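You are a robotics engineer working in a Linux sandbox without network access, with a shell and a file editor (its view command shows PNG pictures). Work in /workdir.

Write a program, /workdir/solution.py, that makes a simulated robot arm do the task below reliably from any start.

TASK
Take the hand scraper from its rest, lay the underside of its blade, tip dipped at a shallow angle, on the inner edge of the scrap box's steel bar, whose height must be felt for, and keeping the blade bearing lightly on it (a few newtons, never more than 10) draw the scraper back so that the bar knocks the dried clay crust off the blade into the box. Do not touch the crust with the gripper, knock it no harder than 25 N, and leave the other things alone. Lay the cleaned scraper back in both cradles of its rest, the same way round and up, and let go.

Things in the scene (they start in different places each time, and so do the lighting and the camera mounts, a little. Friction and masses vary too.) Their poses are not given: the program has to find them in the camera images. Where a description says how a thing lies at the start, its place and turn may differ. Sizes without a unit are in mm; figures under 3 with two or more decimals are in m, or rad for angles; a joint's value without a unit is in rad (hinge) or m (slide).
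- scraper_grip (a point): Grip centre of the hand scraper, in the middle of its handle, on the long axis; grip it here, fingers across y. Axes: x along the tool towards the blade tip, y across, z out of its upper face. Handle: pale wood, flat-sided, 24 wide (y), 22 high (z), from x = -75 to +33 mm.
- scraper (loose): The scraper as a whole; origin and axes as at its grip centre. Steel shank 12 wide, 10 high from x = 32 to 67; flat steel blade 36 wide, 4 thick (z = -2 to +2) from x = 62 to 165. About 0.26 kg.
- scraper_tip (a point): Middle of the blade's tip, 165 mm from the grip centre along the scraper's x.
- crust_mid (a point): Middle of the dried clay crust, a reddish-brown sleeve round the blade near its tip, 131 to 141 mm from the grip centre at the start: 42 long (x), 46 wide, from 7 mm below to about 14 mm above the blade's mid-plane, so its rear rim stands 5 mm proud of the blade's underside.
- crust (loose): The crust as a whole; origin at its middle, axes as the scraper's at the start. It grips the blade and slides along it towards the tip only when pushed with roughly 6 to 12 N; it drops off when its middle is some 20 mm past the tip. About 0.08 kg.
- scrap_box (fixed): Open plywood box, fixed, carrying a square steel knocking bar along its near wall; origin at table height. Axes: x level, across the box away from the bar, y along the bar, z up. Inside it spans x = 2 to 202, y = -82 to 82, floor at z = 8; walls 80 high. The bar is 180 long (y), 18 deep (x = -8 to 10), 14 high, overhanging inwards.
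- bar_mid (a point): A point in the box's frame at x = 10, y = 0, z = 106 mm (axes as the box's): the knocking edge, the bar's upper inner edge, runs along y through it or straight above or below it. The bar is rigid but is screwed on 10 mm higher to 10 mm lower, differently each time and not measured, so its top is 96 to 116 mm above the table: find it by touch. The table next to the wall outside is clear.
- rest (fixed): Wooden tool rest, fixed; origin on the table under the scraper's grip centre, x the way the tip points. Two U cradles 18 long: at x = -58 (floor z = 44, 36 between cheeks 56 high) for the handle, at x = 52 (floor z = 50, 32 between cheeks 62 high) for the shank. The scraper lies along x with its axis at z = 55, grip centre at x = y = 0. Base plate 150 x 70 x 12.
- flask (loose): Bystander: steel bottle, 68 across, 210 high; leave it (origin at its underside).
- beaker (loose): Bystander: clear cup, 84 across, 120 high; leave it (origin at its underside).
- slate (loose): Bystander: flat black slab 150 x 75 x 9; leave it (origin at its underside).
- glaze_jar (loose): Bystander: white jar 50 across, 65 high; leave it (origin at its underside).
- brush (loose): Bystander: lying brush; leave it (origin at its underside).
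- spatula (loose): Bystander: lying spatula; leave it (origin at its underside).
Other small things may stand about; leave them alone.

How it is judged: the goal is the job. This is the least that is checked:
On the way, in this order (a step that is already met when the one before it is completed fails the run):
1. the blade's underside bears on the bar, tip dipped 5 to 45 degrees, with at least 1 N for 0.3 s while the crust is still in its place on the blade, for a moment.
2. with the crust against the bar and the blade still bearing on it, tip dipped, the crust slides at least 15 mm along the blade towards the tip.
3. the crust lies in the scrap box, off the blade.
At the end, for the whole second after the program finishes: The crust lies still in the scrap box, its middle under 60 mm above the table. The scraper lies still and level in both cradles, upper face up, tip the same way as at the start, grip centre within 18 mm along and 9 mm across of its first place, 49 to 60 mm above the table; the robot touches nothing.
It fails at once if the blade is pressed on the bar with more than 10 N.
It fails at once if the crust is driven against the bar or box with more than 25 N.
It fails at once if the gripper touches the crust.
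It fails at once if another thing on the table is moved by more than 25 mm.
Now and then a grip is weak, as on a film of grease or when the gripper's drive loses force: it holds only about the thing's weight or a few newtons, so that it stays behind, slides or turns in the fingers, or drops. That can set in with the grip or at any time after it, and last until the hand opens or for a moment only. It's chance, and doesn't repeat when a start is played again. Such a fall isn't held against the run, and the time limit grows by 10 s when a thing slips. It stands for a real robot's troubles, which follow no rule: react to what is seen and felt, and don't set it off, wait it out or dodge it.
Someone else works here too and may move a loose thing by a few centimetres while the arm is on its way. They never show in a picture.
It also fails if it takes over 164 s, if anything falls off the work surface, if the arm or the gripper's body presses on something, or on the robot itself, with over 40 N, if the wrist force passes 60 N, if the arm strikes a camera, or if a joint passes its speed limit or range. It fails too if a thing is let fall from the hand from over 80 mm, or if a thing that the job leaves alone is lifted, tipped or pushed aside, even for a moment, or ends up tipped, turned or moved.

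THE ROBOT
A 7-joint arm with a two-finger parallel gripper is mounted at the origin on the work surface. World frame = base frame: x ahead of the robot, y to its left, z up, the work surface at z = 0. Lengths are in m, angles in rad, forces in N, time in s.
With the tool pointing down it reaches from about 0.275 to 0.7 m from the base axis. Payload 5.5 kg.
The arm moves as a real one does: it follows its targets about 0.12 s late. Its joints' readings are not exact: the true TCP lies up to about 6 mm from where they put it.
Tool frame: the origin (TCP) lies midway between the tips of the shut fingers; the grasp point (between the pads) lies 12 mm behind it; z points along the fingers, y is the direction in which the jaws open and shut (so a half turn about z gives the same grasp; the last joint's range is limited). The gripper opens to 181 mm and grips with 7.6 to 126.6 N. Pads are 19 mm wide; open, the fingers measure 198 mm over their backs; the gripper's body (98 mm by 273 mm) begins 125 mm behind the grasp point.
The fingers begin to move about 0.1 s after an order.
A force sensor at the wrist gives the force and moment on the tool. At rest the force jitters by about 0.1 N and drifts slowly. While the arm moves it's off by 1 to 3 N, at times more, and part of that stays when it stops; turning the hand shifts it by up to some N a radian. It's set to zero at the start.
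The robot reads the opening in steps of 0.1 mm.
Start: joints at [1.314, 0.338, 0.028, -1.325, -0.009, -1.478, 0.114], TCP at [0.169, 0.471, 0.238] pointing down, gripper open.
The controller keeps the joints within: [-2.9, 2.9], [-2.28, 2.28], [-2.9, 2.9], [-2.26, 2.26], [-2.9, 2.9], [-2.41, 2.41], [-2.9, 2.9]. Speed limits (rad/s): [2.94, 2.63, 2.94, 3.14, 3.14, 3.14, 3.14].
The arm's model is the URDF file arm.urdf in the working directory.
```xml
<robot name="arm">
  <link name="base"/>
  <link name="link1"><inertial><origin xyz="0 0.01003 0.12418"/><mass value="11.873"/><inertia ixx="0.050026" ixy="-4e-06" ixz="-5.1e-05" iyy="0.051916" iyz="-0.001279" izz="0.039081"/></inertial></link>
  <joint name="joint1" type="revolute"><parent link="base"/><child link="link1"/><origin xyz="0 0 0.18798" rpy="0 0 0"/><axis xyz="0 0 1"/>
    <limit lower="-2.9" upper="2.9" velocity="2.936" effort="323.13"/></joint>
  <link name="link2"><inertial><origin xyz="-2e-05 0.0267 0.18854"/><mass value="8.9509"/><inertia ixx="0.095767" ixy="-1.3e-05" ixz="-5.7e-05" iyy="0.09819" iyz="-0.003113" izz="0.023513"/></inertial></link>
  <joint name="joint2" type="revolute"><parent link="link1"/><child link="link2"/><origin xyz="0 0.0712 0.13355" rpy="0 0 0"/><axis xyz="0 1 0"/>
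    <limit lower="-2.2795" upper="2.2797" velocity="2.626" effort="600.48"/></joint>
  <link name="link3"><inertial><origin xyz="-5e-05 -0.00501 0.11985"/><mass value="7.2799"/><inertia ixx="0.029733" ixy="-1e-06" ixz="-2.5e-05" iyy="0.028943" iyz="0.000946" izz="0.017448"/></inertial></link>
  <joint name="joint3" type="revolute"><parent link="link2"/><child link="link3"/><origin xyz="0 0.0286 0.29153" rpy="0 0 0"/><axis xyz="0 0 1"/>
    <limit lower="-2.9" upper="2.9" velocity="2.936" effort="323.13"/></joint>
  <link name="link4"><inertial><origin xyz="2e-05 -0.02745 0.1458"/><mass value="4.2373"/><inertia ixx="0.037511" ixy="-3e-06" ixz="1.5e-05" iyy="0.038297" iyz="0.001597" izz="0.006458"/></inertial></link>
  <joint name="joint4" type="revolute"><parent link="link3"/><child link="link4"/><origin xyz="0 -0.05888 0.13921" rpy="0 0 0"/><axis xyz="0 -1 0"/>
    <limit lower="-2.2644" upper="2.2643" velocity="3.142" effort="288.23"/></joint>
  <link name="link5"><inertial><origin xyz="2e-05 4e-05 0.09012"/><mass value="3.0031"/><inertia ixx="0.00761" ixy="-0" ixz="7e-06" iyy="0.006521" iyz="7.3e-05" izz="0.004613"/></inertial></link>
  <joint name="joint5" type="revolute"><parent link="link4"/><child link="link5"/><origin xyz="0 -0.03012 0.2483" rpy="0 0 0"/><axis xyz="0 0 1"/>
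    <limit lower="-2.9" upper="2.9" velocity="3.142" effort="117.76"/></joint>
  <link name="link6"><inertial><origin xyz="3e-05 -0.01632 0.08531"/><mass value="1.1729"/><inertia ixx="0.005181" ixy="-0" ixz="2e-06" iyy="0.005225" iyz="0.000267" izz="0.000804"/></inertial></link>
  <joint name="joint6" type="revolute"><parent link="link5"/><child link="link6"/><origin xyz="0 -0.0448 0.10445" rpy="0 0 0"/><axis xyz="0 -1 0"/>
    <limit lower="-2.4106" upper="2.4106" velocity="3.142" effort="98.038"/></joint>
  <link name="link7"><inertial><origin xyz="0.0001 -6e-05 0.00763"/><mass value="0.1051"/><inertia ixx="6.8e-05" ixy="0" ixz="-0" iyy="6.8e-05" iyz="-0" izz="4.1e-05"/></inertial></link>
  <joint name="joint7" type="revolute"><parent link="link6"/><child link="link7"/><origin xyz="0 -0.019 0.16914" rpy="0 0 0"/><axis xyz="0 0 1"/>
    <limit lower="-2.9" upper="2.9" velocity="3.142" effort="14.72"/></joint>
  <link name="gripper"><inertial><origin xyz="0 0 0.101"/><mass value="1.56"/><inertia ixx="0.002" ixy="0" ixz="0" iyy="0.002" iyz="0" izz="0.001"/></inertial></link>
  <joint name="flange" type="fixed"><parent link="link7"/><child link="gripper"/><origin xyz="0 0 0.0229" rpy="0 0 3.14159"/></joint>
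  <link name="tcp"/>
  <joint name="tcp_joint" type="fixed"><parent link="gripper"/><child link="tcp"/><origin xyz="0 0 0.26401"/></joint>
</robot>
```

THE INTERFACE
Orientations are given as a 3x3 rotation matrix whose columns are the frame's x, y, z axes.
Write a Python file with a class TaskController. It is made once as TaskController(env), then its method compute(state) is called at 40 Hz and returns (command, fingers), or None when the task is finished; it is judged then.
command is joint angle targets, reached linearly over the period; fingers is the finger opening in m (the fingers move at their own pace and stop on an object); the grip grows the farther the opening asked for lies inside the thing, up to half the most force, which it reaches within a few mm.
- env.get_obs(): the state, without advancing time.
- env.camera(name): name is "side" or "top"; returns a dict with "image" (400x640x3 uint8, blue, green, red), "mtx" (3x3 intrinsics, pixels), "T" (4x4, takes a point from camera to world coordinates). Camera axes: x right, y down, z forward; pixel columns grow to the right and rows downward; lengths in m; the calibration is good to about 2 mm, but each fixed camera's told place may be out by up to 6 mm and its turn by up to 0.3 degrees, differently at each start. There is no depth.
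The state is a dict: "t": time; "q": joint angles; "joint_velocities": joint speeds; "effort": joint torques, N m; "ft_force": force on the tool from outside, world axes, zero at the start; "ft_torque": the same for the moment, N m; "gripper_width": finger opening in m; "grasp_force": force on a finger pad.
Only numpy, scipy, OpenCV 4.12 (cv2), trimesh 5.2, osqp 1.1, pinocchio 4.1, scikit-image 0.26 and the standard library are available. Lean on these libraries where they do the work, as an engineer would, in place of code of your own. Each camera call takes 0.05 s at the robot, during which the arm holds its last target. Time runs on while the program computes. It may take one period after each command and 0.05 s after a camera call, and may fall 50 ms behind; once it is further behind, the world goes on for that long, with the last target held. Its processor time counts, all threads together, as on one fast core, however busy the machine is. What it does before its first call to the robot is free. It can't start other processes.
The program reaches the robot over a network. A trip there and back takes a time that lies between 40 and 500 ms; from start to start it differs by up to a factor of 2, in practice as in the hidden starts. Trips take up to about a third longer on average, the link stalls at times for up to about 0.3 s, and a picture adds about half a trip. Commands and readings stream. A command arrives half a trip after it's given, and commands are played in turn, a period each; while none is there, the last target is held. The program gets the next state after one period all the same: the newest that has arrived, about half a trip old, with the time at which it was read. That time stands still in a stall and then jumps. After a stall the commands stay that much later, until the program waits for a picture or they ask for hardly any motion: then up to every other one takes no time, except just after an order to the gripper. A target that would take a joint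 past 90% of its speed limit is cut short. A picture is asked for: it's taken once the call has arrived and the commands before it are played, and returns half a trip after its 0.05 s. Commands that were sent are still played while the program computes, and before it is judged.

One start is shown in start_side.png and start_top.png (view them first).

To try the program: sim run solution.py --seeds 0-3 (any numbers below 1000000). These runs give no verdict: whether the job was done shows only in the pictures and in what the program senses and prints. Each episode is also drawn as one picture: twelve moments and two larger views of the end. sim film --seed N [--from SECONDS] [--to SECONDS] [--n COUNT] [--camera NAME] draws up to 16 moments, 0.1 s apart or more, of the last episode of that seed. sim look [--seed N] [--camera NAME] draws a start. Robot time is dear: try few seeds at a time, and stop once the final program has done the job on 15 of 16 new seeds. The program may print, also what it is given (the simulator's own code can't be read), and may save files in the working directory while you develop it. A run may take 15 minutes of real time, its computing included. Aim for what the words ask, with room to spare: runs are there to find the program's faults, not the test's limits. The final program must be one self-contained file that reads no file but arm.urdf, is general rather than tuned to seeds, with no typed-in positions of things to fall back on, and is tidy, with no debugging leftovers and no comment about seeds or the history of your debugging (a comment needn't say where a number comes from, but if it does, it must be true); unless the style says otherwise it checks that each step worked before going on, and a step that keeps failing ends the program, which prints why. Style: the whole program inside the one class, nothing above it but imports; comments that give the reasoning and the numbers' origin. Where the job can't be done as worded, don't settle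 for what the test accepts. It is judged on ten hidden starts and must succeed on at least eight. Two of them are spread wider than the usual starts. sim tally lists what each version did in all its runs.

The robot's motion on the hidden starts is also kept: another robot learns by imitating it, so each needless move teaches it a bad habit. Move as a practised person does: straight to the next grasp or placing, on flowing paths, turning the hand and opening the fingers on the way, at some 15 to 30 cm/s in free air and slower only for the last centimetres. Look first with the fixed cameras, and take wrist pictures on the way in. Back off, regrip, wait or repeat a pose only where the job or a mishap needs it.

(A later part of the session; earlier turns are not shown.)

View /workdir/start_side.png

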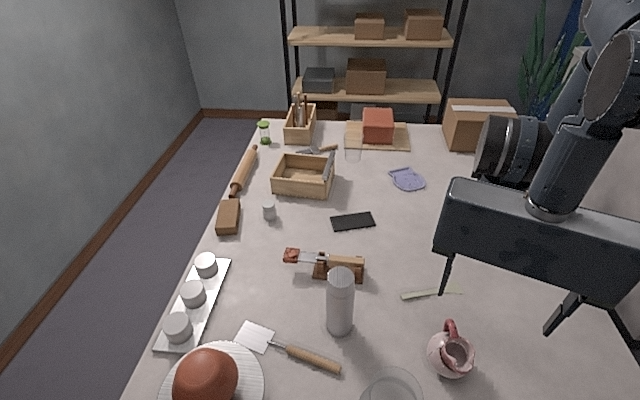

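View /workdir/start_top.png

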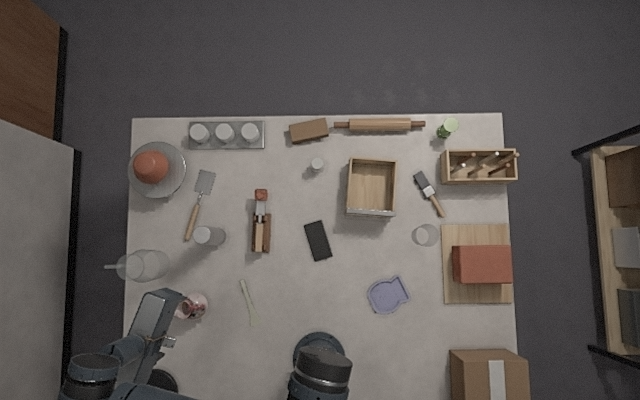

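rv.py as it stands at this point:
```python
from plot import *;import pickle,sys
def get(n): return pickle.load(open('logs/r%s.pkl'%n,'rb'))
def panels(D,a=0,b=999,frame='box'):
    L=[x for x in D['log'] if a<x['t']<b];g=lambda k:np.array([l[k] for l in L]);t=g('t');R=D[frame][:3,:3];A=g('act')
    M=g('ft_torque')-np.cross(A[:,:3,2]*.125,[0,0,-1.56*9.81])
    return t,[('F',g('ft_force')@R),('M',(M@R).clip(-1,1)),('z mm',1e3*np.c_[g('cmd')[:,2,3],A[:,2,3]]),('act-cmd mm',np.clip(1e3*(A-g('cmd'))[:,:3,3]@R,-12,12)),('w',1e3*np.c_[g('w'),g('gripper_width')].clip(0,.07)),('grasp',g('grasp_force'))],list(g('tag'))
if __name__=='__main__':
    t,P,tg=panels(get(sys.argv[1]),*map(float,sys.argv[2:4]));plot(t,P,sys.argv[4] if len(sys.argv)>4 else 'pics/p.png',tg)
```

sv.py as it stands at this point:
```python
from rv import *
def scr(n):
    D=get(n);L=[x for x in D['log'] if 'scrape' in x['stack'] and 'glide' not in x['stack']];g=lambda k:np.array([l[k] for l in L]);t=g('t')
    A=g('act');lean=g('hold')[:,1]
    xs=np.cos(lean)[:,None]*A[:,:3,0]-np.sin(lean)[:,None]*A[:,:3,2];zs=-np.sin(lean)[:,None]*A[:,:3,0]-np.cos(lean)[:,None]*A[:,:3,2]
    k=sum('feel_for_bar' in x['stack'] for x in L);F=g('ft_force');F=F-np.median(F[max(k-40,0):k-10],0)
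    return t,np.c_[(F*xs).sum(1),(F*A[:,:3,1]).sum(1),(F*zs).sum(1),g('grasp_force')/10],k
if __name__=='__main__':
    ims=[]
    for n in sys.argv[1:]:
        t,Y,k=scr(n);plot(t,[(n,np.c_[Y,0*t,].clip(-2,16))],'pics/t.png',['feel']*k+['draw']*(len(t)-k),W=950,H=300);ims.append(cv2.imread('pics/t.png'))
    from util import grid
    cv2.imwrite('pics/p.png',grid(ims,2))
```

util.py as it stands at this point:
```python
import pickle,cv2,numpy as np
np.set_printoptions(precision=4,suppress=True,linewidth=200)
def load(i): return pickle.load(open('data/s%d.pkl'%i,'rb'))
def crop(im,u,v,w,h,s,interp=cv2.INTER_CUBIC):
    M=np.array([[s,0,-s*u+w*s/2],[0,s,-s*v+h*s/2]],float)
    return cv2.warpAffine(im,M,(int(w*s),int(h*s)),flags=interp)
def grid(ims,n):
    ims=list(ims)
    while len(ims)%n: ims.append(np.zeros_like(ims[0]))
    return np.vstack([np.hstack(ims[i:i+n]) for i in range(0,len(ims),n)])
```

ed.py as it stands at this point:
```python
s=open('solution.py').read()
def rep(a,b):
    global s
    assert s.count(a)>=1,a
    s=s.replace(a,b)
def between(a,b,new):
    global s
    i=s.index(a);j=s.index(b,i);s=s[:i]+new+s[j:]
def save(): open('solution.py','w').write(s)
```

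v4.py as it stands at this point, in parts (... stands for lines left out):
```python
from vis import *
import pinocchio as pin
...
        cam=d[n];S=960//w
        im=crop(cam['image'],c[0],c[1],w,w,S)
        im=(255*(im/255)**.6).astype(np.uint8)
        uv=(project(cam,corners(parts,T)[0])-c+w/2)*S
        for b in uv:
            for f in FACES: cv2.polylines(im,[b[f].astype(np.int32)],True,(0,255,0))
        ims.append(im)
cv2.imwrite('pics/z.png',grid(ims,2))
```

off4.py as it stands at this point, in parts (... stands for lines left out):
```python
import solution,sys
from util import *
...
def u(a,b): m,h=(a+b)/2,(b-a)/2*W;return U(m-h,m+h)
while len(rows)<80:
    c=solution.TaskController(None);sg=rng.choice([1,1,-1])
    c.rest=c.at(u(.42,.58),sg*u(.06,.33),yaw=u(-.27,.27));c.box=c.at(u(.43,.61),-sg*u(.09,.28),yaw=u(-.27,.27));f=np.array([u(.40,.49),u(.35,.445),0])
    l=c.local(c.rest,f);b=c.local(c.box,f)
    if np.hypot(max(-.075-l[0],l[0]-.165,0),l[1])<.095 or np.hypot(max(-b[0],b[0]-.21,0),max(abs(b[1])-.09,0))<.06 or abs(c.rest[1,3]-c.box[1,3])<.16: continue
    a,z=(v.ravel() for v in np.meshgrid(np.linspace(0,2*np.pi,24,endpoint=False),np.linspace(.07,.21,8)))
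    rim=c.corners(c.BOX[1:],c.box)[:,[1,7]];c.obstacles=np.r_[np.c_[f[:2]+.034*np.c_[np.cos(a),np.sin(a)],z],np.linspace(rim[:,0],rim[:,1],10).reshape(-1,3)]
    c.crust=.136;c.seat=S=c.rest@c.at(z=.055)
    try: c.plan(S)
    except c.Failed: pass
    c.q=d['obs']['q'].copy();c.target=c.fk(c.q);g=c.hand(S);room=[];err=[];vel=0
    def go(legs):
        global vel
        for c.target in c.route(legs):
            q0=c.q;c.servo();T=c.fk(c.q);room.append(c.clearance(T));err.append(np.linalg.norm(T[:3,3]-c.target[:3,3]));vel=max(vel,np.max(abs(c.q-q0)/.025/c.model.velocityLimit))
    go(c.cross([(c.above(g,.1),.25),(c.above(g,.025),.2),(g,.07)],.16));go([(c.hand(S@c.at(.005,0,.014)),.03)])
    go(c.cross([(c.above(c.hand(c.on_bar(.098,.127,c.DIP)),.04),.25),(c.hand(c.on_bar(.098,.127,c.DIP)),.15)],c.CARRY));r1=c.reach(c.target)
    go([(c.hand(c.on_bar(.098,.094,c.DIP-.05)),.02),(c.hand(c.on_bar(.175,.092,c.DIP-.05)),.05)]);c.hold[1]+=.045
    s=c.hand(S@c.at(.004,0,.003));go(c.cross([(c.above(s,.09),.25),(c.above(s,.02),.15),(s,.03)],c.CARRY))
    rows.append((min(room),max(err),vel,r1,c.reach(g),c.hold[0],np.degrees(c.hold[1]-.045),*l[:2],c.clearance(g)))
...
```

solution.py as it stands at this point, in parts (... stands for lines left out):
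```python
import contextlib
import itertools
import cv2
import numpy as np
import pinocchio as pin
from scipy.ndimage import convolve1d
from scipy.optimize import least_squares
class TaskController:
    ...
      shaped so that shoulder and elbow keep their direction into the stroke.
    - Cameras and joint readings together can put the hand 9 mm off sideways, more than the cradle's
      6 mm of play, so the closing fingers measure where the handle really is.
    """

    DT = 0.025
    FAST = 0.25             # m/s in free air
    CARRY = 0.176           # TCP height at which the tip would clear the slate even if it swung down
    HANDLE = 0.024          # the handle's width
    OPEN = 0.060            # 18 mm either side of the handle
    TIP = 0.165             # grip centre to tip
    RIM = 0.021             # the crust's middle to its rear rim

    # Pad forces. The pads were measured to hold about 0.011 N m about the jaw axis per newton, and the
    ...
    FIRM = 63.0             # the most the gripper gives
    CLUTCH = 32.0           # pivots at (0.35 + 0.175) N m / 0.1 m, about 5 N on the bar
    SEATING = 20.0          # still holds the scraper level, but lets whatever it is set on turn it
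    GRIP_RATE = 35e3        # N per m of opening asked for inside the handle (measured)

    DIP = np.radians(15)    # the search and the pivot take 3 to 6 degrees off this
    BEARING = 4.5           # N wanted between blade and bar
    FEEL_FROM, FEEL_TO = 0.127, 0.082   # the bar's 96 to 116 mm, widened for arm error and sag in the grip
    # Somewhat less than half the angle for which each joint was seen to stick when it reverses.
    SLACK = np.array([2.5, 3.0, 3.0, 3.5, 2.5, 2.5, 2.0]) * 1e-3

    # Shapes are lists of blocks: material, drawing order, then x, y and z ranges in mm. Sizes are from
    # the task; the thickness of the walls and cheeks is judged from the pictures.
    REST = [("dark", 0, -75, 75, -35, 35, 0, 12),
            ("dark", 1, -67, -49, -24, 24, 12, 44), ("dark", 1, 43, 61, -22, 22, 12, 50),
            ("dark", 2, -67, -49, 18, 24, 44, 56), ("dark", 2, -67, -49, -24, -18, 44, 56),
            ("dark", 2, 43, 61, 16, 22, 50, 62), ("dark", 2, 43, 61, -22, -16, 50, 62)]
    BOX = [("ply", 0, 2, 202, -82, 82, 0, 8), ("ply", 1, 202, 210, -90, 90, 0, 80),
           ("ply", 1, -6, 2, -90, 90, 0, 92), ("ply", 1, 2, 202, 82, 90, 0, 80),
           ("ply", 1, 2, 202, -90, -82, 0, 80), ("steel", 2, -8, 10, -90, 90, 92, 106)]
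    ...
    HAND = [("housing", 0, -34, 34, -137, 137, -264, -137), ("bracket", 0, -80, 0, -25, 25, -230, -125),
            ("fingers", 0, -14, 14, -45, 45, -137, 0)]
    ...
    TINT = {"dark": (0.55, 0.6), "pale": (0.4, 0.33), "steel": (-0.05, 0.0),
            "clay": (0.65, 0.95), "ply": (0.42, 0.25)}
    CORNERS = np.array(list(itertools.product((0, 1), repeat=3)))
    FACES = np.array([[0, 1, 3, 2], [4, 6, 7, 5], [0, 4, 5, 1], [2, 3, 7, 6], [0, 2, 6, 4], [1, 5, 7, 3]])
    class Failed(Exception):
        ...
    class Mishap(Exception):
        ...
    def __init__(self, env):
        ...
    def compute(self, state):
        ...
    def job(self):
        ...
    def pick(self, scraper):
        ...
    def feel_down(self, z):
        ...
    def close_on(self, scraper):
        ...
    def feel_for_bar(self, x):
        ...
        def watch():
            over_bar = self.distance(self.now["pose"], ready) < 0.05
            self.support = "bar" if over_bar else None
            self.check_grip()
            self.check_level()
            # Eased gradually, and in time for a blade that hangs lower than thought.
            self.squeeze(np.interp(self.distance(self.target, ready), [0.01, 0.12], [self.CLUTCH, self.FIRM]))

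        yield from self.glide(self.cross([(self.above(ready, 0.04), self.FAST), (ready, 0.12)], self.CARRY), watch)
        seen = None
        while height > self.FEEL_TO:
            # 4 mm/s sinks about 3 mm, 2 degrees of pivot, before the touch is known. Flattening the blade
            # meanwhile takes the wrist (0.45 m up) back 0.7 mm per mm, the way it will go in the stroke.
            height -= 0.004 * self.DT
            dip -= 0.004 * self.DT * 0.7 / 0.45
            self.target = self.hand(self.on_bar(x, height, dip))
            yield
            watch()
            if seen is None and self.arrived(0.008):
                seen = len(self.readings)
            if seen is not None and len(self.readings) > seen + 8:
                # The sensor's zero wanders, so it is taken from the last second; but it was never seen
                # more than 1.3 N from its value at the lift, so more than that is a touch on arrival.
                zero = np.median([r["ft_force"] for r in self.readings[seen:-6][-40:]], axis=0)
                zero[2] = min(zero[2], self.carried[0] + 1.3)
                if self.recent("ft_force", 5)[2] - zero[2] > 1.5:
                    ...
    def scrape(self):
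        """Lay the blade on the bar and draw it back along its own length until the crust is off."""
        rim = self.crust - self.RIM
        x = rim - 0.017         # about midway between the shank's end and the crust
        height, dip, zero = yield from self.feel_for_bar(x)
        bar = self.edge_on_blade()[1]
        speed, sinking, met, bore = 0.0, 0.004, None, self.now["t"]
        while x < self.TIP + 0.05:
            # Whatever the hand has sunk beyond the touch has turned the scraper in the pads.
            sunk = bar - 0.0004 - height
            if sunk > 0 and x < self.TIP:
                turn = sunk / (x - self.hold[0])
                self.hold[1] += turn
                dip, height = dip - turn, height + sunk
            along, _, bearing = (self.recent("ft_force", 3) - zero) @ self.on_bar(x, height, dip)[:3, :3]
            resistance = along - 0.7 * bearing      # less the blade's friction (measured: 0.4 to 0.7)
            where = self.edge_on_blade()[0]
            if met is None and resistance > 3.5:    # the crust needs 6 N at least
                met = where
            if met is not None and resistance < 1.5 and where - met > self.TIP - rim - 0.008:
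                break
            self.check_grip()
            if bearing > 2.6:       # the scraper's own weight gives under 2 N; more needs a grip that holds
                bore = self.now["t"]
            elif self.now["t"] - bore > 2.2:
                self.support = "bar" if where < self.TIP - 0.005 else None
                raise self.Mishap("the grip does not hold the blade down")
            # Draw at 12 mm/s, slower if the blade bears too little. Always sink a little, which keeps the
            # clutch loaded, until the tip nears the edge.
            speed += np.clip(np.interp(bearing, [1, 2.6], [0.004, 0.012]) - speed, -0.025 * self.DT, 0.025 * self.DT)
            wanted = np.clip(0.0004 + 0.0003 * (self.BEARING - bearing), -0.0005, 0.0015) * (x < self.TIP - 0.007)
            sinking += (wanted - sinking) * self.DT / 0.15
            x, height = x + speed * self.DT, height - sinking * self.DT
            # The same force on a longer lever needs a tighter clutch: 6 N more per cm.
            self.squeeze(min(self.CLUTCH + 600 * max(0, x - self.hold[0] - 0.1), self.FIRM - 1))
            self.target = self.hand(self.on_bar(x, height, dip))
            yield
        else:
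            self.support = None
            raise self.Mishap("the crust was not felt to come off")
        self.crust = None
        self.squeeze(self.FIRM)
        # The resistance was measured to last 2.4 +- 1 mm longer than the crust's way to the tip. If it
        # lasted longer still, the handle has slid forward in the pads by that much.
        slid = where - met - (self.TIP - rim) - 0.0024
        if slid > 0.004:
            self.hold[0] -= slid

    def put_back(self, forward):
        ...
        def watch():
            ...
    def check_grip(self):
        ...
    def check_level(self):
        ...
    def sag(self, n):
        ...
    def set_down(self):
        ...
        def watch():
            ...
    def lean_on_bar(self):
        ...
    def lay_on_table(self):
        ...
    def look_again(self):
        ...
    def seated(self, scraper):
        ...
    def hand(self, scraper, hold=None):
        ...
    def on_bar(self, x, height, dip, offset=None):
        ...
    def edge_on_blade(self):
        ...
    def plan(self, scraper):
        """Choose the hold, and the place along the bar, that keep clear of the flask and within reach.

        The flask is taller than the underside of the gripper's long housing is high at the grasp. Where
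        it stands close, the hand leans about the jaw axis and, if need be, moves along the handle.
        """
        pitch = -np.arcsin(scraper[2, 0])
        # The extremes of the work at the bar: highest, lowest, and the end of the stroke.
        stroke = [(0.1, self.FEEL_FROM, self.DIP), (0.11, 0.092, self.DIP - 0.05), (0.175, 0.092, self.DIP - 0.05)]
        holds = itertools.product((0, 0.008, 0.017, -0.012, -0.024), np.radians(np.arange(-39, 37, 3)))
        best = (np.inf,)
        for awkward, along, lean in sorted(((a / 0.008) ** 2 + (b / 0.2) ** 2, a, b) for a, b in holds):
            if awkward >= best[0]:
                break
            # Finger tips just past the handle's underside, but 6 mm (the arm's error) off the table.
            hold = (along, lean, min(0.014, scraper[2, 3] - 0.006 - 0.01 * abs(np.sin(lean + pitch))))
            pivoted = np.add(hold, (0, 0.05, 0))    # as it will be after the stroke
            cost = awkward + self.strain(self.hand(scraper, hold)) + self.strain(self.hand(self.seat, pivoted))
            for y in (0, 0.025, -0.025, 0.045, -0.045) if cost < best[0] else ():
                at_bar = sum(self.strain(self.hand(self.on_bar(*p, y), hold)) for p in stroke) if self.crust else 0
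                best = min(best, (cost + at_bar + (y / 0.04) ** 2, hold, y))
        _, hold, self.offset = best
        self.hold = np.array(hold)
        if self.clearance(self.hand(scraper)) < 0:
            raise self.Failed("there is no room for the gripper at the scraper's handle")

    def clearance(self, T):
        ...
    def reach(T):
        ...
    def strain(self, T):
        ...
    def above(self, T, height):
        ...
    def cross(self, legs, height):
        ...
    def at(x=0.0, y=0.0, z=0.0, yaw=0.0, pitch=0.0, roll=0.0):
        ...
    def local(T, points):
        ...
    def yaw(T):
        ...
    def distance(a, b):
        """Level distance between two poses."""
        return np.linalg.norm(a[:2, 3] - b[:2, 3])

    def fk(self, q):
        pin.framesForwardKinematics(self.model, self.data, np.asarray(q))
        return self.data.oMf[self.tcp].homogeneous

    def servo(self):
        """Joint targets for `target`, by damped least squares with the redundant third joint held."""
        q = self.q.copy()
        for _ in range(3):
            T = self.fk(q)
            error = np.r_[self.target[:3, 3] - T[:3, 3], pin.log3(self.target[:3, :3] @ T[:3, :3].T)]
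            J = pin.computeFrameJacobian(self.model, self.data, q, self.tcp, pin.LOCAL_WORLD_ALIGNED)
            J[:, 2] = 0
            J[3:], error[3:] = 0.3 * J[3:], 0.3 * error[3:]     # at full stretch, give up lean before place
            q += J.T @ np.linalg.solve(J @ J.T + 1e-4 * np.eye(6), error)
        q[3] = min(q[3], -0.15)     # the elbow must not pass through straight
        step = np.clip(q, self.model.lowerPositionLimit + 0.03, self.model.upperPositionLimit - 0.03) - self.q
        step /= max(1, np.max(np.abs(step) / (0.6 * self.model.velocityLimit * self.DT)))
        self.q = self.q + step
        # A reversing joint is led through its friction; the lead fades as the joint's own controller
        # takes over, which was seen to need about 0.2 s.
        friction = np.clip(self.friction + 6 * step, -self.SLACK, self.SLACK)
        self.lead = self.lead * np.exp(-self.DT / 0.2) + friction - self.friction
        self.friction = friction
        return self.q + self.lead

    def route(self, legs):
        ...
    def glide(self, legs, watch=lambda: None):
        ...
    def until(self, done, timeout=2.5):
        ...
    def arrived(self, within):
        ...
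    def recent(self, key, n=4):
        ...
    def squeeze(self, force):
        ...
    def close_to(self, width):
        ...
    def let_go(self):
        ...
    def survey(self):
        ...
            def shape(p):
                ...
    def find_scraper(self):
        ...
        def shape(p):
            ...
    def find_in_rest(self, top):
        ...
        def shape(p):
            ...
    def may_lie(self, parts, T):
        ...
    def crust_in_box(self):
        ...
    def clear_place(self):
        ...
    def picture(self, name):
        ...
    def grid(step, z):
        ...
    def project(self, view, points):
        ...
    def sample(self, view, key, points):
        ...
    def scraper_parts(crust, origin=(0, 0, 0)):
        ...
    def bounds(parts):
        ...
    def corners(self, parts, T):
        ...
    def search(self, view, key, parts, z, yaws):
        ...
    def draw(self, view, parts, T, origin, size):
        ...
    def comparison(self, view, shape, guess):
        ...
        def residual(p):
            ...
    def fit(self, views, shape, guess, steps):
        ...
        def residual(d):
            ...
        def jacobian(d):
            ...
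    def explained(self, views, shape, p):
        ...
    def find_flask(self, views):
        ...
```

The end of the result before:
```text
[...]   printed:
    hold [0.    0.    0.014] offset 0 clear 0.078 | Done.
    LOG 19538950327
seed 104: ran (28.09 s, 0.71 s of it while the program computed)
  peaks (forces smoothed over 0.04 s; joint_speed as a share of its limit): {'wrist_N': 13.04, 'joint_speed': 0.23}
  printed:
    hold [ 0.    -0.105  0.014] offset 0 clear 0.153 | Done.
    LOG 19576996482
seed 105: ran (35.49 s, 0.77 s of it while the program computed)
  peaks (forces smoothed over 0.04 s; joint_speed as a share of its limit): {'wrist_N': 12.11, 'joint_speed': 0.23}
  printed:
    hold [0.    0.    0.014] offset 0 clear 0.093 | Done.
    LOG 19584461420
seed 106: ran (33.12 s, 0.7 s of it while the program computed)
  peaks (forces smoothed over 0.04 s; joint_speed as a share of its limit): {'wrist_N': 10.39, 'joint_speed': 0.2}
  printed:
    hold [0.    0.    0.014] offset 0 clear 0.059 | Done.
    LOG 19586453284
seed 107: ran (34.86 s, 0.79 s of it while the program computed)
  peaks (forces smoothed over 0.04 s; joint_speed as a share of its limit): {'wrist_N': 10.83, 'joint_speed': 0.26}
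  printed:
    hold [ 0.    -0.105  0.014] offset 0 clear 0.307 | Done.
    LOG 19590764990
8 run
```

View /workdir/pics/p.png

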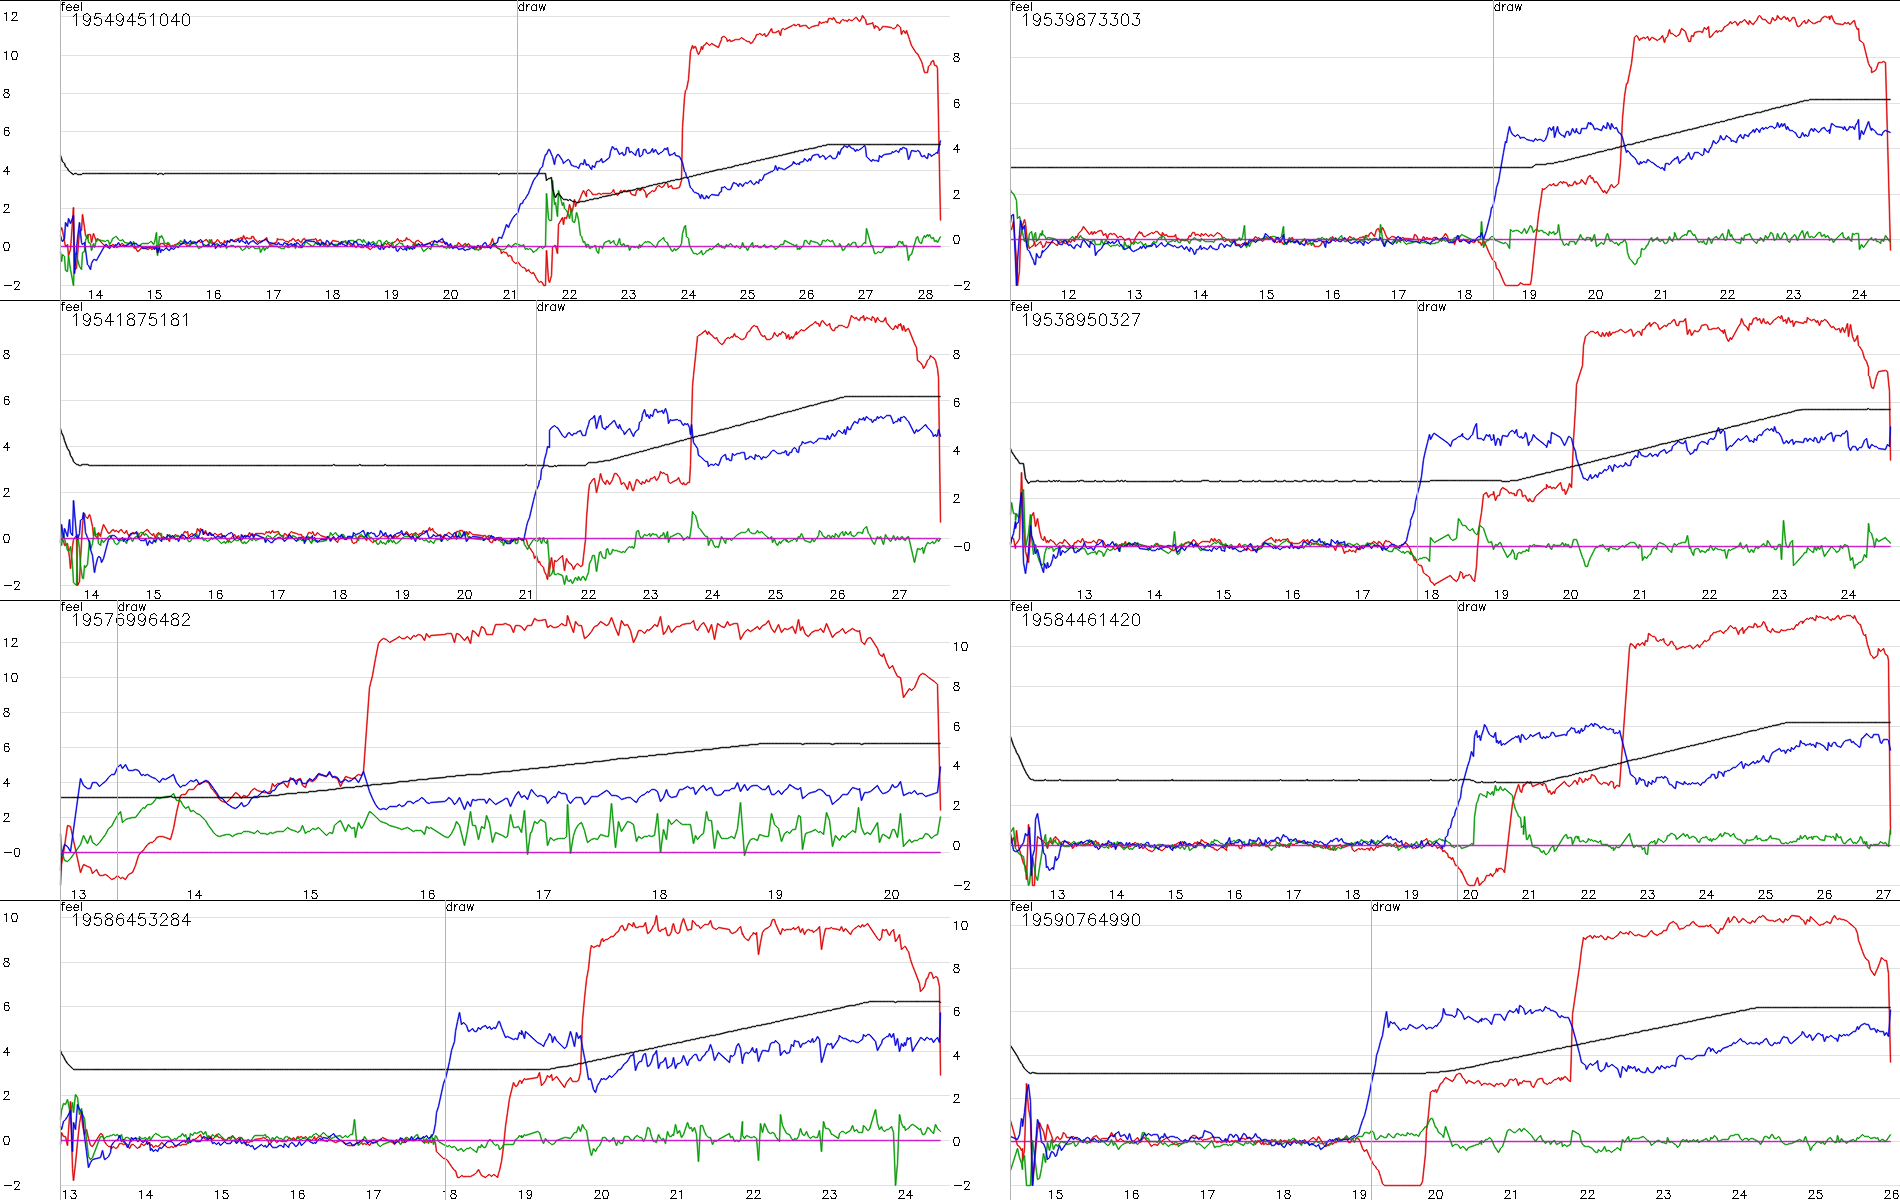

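```bash
cd /workdir; cat > st.py <<'E'
from rv import *
import solution
from sv import scr
from util import grid,crop
c=solution.TaskController(None);ims=[]
for n in sys.argv[1:]:
    D=get(n);L=D['log'];c.box=D['box'];c.offset=D['offset']
    S=[x for x in L if x['stack'][-1:]==['scrape']];o=[]
    for x in (S[0],S[-1]):
        c.hold=x['hold'];c.now={'pose':x['act']};T=x['act']@np.linalg.inv(c.hand(np.eye(4)));o+=[*(1e3*np.array(c.edge_on_blade())),np.degrees(-np.arcsin(T[2,0]))]
    t,Y,k=scr(n);P=[x for x in L if 'put_back' in x['stack']];cl=[x for x in L if 'pick' in x['stack']]
    c.obstacles=D['obstacles']
    print(n,'touch x,h,dip / end',np.round(o,1),'N %.1f..%.1f ax %.1f'%(Y[k+15:,2].min(),Y[k:,2].max(),Y[:,0].max()),'Fseat %.1f Fpick %.1f'%tuple(max(np.linalg.norm(x['ft_force']) for x in Z) for Z in(P,cl)),'shift %.1f'%(1e3*c.local(D['rest'],D['seat'][:3,3])[1]),'room %.3f'%min(c.clearance(x['act']) for x in L[::4]),'mingrip %.0f'%min(x['grasp_force'] for x in L if 'scrape' in x['stack']))
    v=D['pics'][-1][2];u=c.project(v,(D['box']@[.08,0,0,1])[:3]);ims.append(crop(v['image'],*u,90,90,3))
cv2.imwrite('pics/z.png',grid(ims,8))
E
python st.py $(grep -o 'LOG [0-9]*' out.txt | cut -c5-); python rv.py 19576996482 8 15
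```

View /workdir/pics/p.png

View /workdir/pics/z.png

```text
19549451040 touch x,h,dip / end [ 98.  101.9  11.  171.   99.7   9.1] N 2.5..5.5 ax 12.1 Fseat 5.1 Fpick 7.7 shift 7.8 room 0.069 mingrip 23
19539873303 touch x,h,dip / end [101.7 102.1  11.4 163.3 100.2   9.8] N 3.1..5.3 ax 9.9 Fseat 5.5 Fpick 5.7 shift 5.8 room 0.073 mingrip 32
19541875181 touch x,h,dip / end [101.9 102.7  10.9 167.1  99.8   9.3] N 3.2..5.7 ax 9.7 Fseat 4.9 Fpick 3.5 shift 3.9 room 0.047 mingrip 31
19538950327 touch x,h,dip / end [ 95.7 109.2  11.6 163.6 106.7   9.7] N 2.7..5.1 ax 9.7 Fseat 4.7 Fpick 4.4 shift -6.6 room 0.067 mingrip 26
19576996482 touch x,h,dip / end [ 93.  130.4  13.4 167.4 128.1  10.8] N 2.5..5.1 ax 13.6 Fseat 5.4 Fpick 4.1 shift 3.4 room 0.046 mingrip 24
19584461420 touch x,h,dip / end [ 95.4 103.6  10.7 169.6 100.7   9.1] N 2.8..6.1 ax 11.6 Fseat 6.2 Fpick 4.9 shift 0.0 room 0.067 mingrip 32
19586453284 touch x,h,dip / end [ 94.8 112.7  11.8 159.7 110.2   9.8] N 2.2..5.7 ax 10.1 Fseat 5.2 Fpick 5.4 shift 6.0 room 0.031 mingrip 27
19590764990 touch x,h,dip / end [ 99.7 114.   12.1 169.9 111.6  10.8] N 2.9..6.3 ax 10.5 Fseat 4.6 Fpick 4.3 shift 5.8 room 0.041 mingrip 32
```

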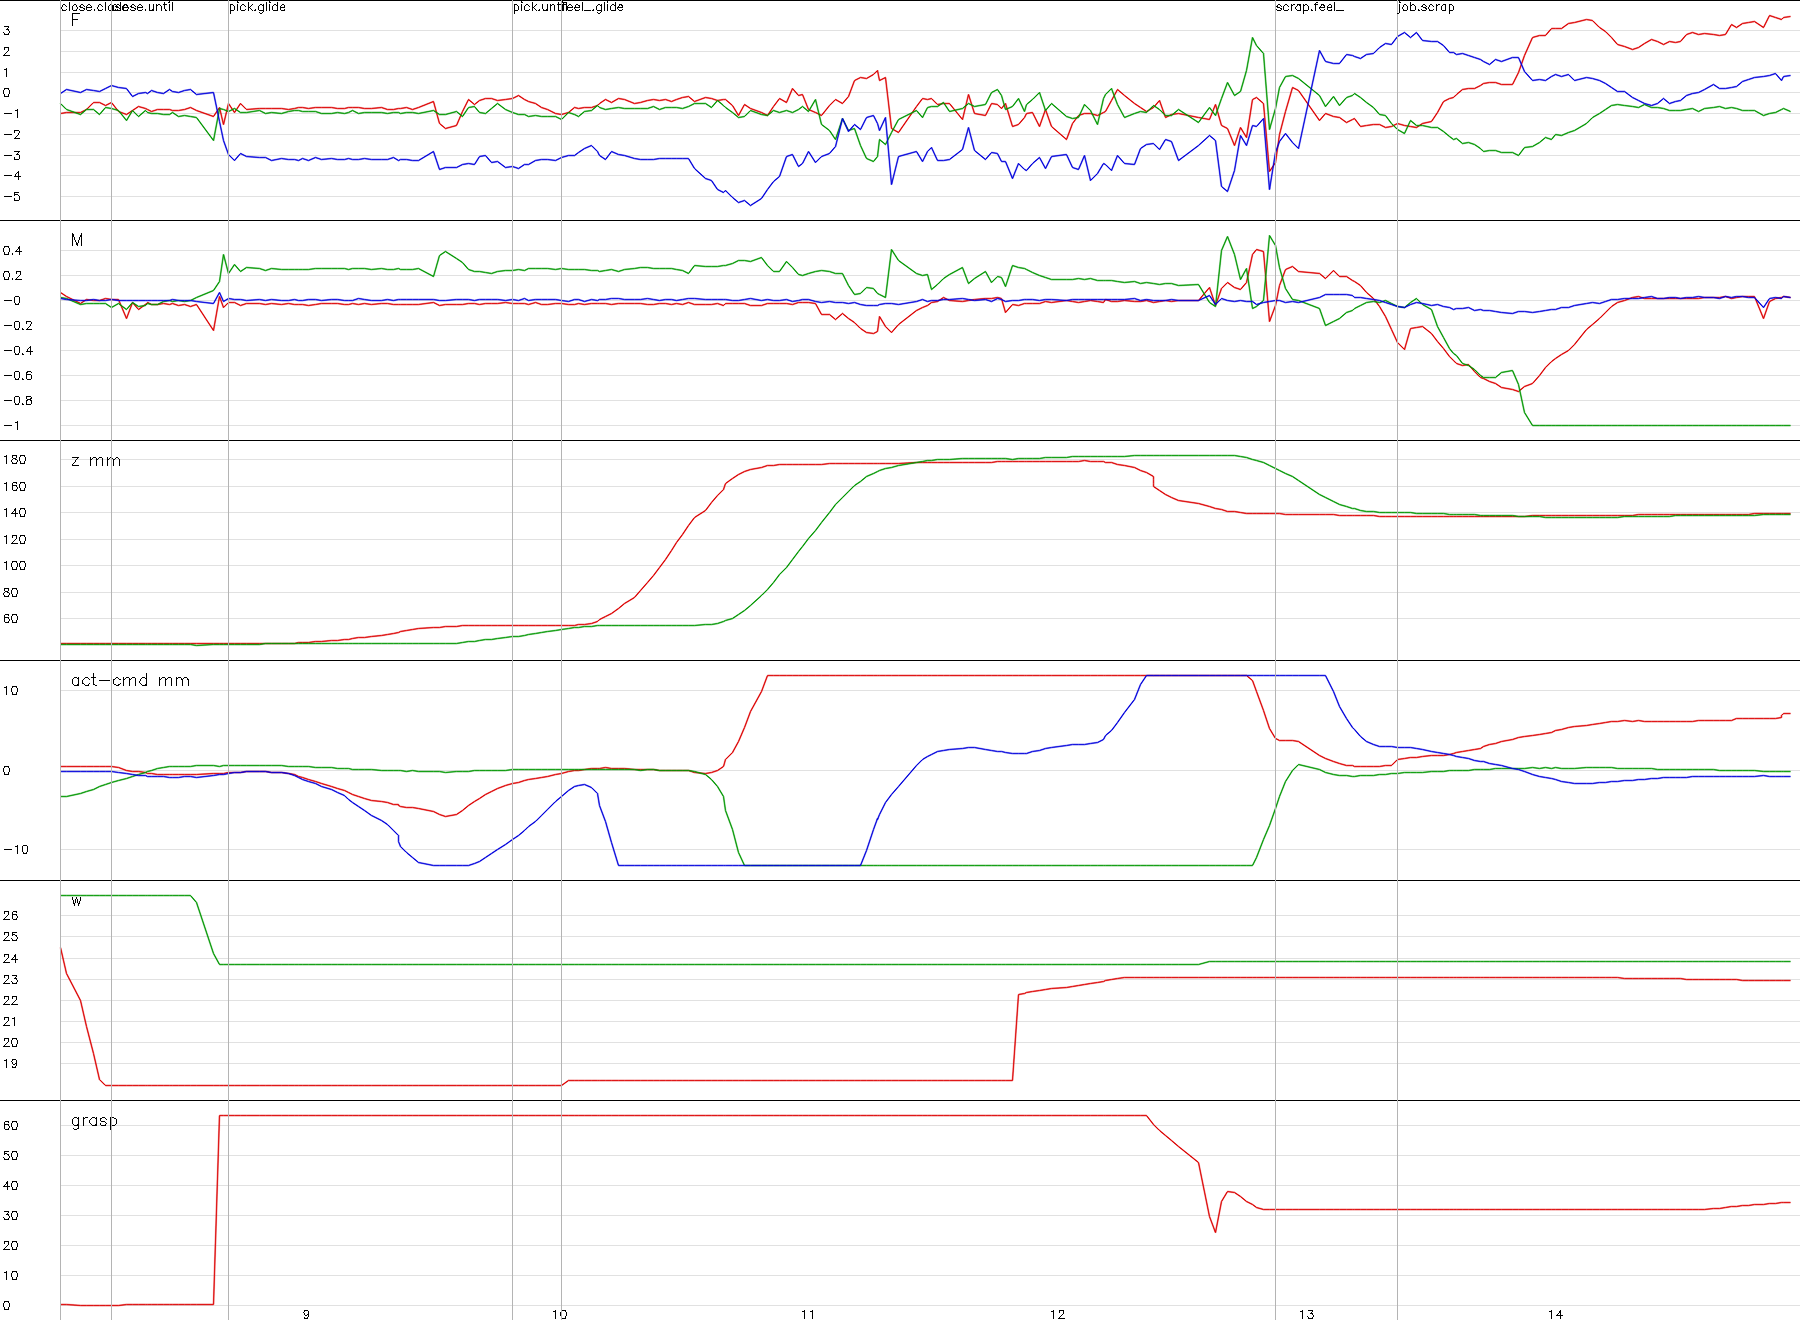

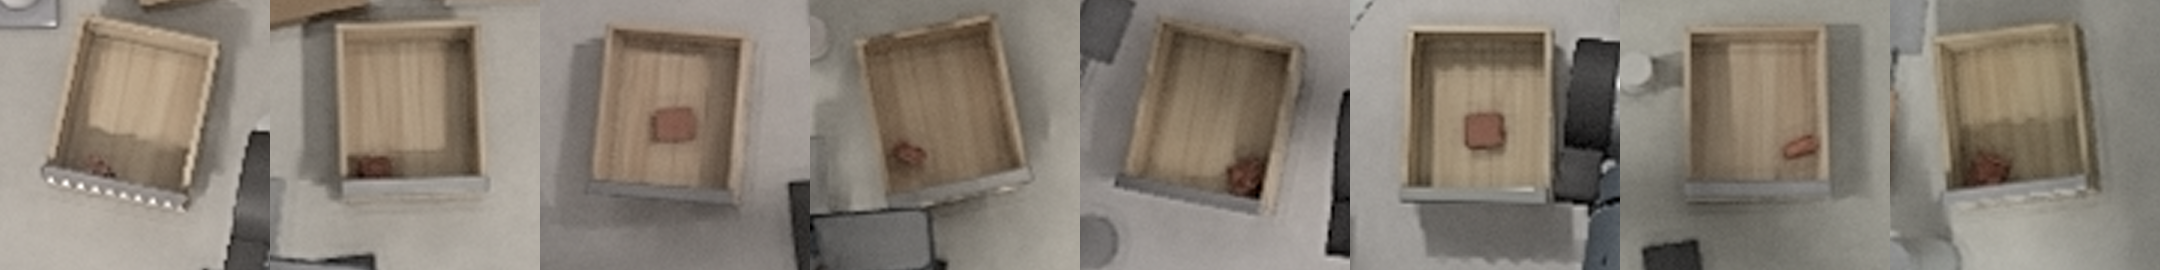

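```bash
cd /workdir; python - <<'E'
from ed import *
rep("min(0.014, scraper[2, 3]","min(0.021, scraper[2, 3]")
between("            if seen is None and self.arrived(0.008):","                if self.recent(\"ft_force\", 5)",'''            if seen is None and self.arrived(0.008):
                seen = len(self.readings)
            if seen is not None and len(self.readings) > seen + 4:
                # The sensor's zero wanders, so it is taken from the second before the last few readings;
                # but it was never seen more than 1.3 N from its value at the lift.
                zero = np.median([r["ft_force"] for r in self.readings[-46:-6]], axis=0)
                zero[2] = min(zero[2], self.carried[0] + 1.3)
''')
rep("speed, sinking, met, bore = 0.0, 0.004, None, self.now[\"t\"]","speed, sinking, met, resisted, bore = 0.0, 0.004, None, [], self.now[\"t\"]")
rep('''            if met is not None and resistance < 1.5 and where - met > self.TIP - rim - 0.008:
                break
''','''            if met is not None:
                resisted.append(resistance)
                if resistance < 0.4 * np.median(resisted) and where - met > self.TIP - rim - 0.008:
                    break
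''')
save()
E
sim run dev.py --seeds 104-104 > out.txt; sim run dev.py --seeds 14-14 >> out.txt;  sim run dev.py --seeds 106-106 >> out.txt; grep -v drawn out.txt; N=$(grep -o 'LOG [0-9]*' out.txt | cut -c5-); python sv.py $N 18362486283; python st.py $N
```

View /workdir/pics/p.png

```text
seed 104: ran (29.25 s, 0.69 s of it while the program computed)
  peaks (forces smoothed over 0.04 s; joint_speed as a share of its limit): {'wrist_N': 12.27, 'joint_speed': 0.23}
  printed:
    hold [ 0.    -0.209  0.021] offset 0 clear 0.147 | Done.
    LOG 19696102074
1 run
seed 14: ran (32.53 s, 1.09 s of it while the program computed)
  peaks (forces smoothed over 0.04 s; joint_speed as a share of its limit): {'wrist_N': 11.48, 'joint_speed': 0.24}
  printed:
    hold [0.    0.    0.021] offset 0 clear 0.119 | Done.
    LOG 19739146728
1 run
seed 106: ran (36.48 s, 0.68 s of it while the program computed)
  peaks (forces smoothed over 0.04 s; joint_speed as a share of its limit): {'wrist_N': 9.53, 'joint_speed': 0.2}
  printed:
    hold [0.    0.    0.021] offset 0 clear 0.059 | Done.
    LOG 19783429719
1 run
19696102074 touch x,h,dip / end [ 93.9 119.3  13.2 165.7 118.   11.2] N 3.3..4.8 ax 12.0 Fseat 6.1 Fpick 3.8 shift 0.0 room 0.044 mingrip 22
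19739146728 touch x,h,dip / end [ 96.1 110.   11.5 164.  107.4   9.4] N 3.0..5.1 ax 11.5 Fseat 4.7 Fpick 3.9 shift 0.0 room 0.069 mingrip 36
19783429719 touch x,h,dip / end [ 94.9  99.5  10.6 159.7  96.8   8.7] N 3.8..5.7 ax 9.2 Fseat 5.5 Fpick 5.9 shift 6.0 room 0.031 mingrip 37
```

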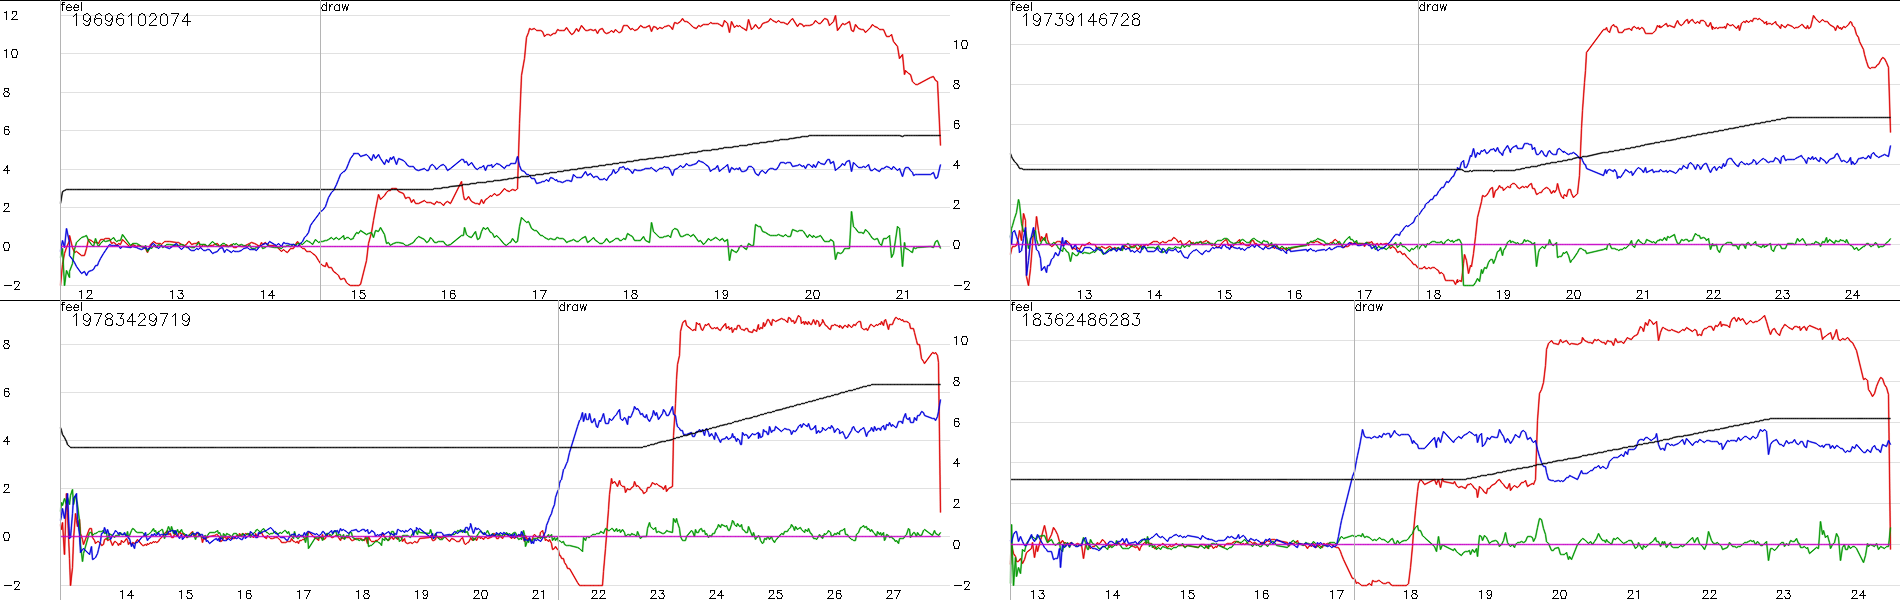

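```bash
cd /workdir; python - <<'E'
from ed import *
rep("FEEL_FROM, FEEL_TO = 0.127, 0.082","FEEL_FROM, FEEL_TO = 0.125, 0.082");rep("CARRY = 0.176 ","CARRY = 0.168 ")
rep("# Finger tips just past the handle's underside, but 6 mm (the arm's error) off the table.","# Pads that end near the handle's lower edge hold it unsteadily, so the tips go 10 mm past\n            # it, but stay 6 mm (the arm's error) off the table.")
save()
s=open('off4.py').read().replace("err.append(","Q.append((len(E),*c.q,c.reach(c.target),*c.target[:3,3]));err.append(").replace("room=[];","room=[];Q=[];E=[];").replace("        global vel\n","        global vel\n        E.append(1)\n").replace("    rows.append","    if max(err)>.003 or min(room)<.005: print('X',round(max(err),3),np.round(Q[np.argmax(err)],2),'room',round(min(room),3),np.round(Q[np.argmin(room)],2)[[0,9,10,11]],c.hold,c.rest[:2,3],c.box[:2,3],f)\n    rows.append").replace('.127','.125').replace("<80","<160")
open('off4.py','w').write(s)
E
python off4.py 1 >o1.txt & python off4.py 1.4 > o2.txt; wait; grep X o1.txt o2.txt
```

```text
o1.txt:X 0.029 [ 2.    0.9   0.29  0.03 -2.23 -0.73 -0.45  1.54  0.38  0.41  0.26  0.04] room 0.003 [2.   0.41 0.26 0.04] [-0.024  -0.3215  0.021 ] [0.4244 0.2634] [ 0.4894 -0.2398] [0.4408 0.3627 0.    ]
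o1.txt:X 0.037 [ 2.    0.9   0.36  0.03 -2.23 -1.1  -0.43  1.92  0.39  0.45  0.29  0.04] room 0.01 [2.   0.45 0.29 0.04] [-0.024  -0.4262  0.021 ] [0.4616 0.2868] [ 0.522  -0.2331] [0.4738 0.4149 0.    ]
o1.txt:X 0.0 [ 5.    0.46  1.1   0.03 -0.31  0.13 -2.14  0.38  0.77  0.49  0.25  0.15] room 0.005 [1.   0.49 0.25 0.07] [0.017  0.5162 0.021 ] [0.4825 0.2522] [ 0.4441 -0.1163] [0.4635 0.3676 0.    ]
o1.txt:X 0.01 [ 3.    0.65  0.09  0.03 -2.23 -0.93 -0.55  1.55  0.4   0.54  0.15  0.17] room 0.024 [5.   0.46 0.32 0.06] [-0.012  -0.6357  0.021 ] [0.4571 0.3181] [ 0.4869 -0.277 ] [0.483  0.4242 0.    ]
o1.txt:X 0.005 [ 2.    1.17  0.47  0.03 -2.23 -1.2  -0.68  2.44  0.4   0.42  0.32  0.04] room 0.016 [2.   0.42 0.32 0.04] [-0.012  -0.5833  0.021 ] [0.4232 0.3155] [ 0.5296 -0.2197] [0.4488 0.4107 0.    ]
o1.txt:X 0.0 [ 3.   -0.23  1.1   0.03 -0.31 -0.09 -2.12 -0.17  0.78  0.53 -0.2   0.16] room 0.0 [1.   0.47 0.27 0.07] [0.017  0.2021 0.021 ] [0.4596 0.2681] [ 0.6016 -0.2569] [0.4324 0.3962 0.    ]
o2.txt:X 0.036 [ 2.    0.54  0.39  0.03 -2.23 -1.75 -0.18  2.04  0.4   0.53  0.28  0.04] room 0.006 [1.   0.53 0.28 0.04] [-0.024  -0.4786  0.021 ] [0.5469 0.2794] [ 0.4623 -0.2187] [0.4939 0.4515 0.    ]
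o2.txt:X 0.061 [ 2.    0.99  0.4   0.03 -2.23 -1.3  -0.55  2.34  0.38  0.45  0.28  0.04] room -0.014 [2.   0.45 0.28 0.04] [-0.024 -0.531  0.021] [0.4612 0.277 ] [ 0.5688 -0.1953] [0.4744 0.3853 0.    ]
o2.txt:X 0.0 [ 3.    0.62  0.67  0.03 -1.    0.01 -1.49  0.97  0.69  0.52  0.33  0.17] room -0.014 [4.   0.46 0.38 0.1 ] [ 0.008  -0.1644  0.021 ] [ 0.4969 -0.0262] [0.5809 0.3103] [0.4369 0.3687 0.    ]
o2.txt:X 0.0 [ 3.    0.44  0.94  0.03 -0.49  0.23 -2.01  0.73  0.76  0.49  0.29  0.18] room -0.014 [4.   0.45 0.3  0.1 ] [0.017  0.2544 0.021 ] [ 0.4846 -0.3662] [0.5732 0.3179] [0.458  0.3453 0.    ]
o2.txt:X 0.13 [ 2.    1.08  0.43  0.03 -2.23 -1.6  -0.63  2.66  0.35  0.43  0.3   0.04] room -0.014 [5.   0.44 0.3  0.08] [-0.024  -0.6357  0.021 ] [0.4435 0.2974] [ 0.6342 -0.2856] [0.4273 0.3956 0.    ]
```

```bash
cd /workdir; python - <<'E'
from ed import *
between("    def servo(self)","        step /= max(1",'''    def ik(self, T, q, iterations):
        """Joint angles for a TCP pose, by damped least squares with the redundant third joint held."""
        low, high = self.model.lowerPositionLimit + 0.03, self.model.upperPositionLimit - 0.03
        high[3] = -0.15     # the elbow must not pass through straight
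        for _ in range(iterations):
            now = self.fk(q)
            error = np.r_[T[:3, 3] - now[:3, 3], pin.log3(T[:3, :3] @ now[:3, :3].T)]
            J = pin.computeFrameJacobian(self.model, self.data, q, self.tcp, pin.LOCAL_WORLD_ALIGNED)
            J[:, 2] = 0
            J[3:], error[3:] = 0.3 * J[3:], 0.3 * error[3:]     # at full stretch, give up lean before place
            step = J.T @ np.linalg.solve(J @ J.T + 1e-4 * np.eye(6), error)
            q = np.clip(q + step / max(1, np.abs(step).max() / 0.2), low, high)
        return q

    def servo(self):
        """This period's joint targets: towards `target`, at no more than 60 % of any speed limit."""
        step = self.ik(self.target, self.q, 3) - self.q
''')
rep('''            for y in (0, 0.025, -0.025, 0.045, -0.045) if cost < best[0] else ():
''','''            # Leaning back brings the wrist close to the base, where `reach` is too rough: ask the model.
            if cost >= best[0] or lean + pitch < -0.1 and self.ik(self.hand(scraper, hold), self.q, 25)[3] < -2.2:
                continue
            for y in (0, 0.025, -0.025, 0.045, -0.045):
''')
rep('''        _, hold, self.offset = best
        self.hold = np.array(hold)
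        if self.clearance(self.hand(scraper)) < 0:
            raise self.Failed("there is no room for the gripper at the scraper's handle")
''','''        _, hold, self.offset = best
        # The housing's block is 3 mm oversize, so that much overlap is still worth a try.
        if hold is None or self.clearance(self.hand(scraper, hold)) < -0.003:
            raise self.Failed("there is no room for the gripper at the scraper's handle")
        self.hold = np.array(hold)
''')
rep("best = (np.inf,)","best = np.inf, None, 0")
save()
s=open('off4.py').read().replace("    try: c.plan(S)\n    except c.Failed: pass\n","    c.q=d['obs']['q'].copy()\n    try: c.plan(S)\n    except c.Failed: print('X no room',l);continue\n")
open('off4.py','w').write(s)
E
python off4.py 1 >o1.txt & python off4.py 1.4 > o2.txt; wait; grep X o1.txt o2.txt
```

```text
o1.txt:X 0.0 [ 1.    0.88  0.24  0.03 -2.14 -0.45 -0.6   1.24  0.41  0.41  0.26  0.07] room 0.003 [5.   0.41 0.26 0.05] [-0.024  -0.2692  0.021 ] [0.4244 0.2634] [ 0.4894 -0.2398] [0.4408 0.3627 0.    ]
o1.txt:X 0.0 [ 1.    0.88  0.32  0.03 -2.09 -0.56 -0.57  1.35  0.43  0.45  0.29  0.06] room 0.003 [5.   0.45 0.29 0.05] [-0.024  -0.3215  0.021 ] [0.4616 0.2868] [ 0.522  -0.2331] [0.4738 0.4149 0.    ]
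o1.txt:X 0.0 [ 5.    0.46  1.1   0.03 -0.31  0.13 -2.14  0.38  0.77  0.49  0.25  0.15] room 0.005 [1.   0.49 0.25 0.07] [0.017  0.5162 0.021 ] [0.4825 0.2522] [ 0.4441 -0.1163] [0.4635 0.3676 0.    ]
o1.txt:X 0.0 [ 3.   -0.23  1.1   0.03 -0.31 -0.09 -2.12 -0.17  0.78  0.53 -0.2   0.16] room 0.0 [1.   0.47 0.27 0.07] [0.017  0.2021 0.021 ] [0.4596 0.2681] [ 0.6016 -0.2569] [0.4324 0.3962 0.    ]
o2.txt:X 0.0 [ 3.   -0.05  1.13  0.03 -0.4  -0.27 -2.21 -0.41  0.77  0.48 -0.16  0.17] room 0.001 [1.   0.47 0.28 0.05] [0.017  0.4639 0.021 ] [0.4612 0.277 ] [ 0.5688 -0.1953] [0.4744 0.3853 0.    ]
o2.txt:X 0.0 [ 3.    0.62  0.67  0.03 -1.    0.01 -1.49  0.97  0.69  0.52  0.33  0.17] room -0.014 [4.   0.46 0.38 0.1 ] [ 0.008  -0.1644  0.021 ] [ 0.4969 -0.0262] [0.5809 0.3103] [0.4369 0.3687 0.    ]
o2.txt:X 0.0 [ 3.    0.44  0.94  0.03 -0.49  0.23 -2.01  0.73  0.76  0.49  0.29  0.18] room -0.014 [4.   0.45 0.3  0.1 ] [0.017  0.2544 0.021 ] [ 0.4846 -0.3662] [0.5732 0.3179] [0.458  0.3453 0.    ]
o2.txt:X no room [-0.0217  0.0972  0.    ]
```

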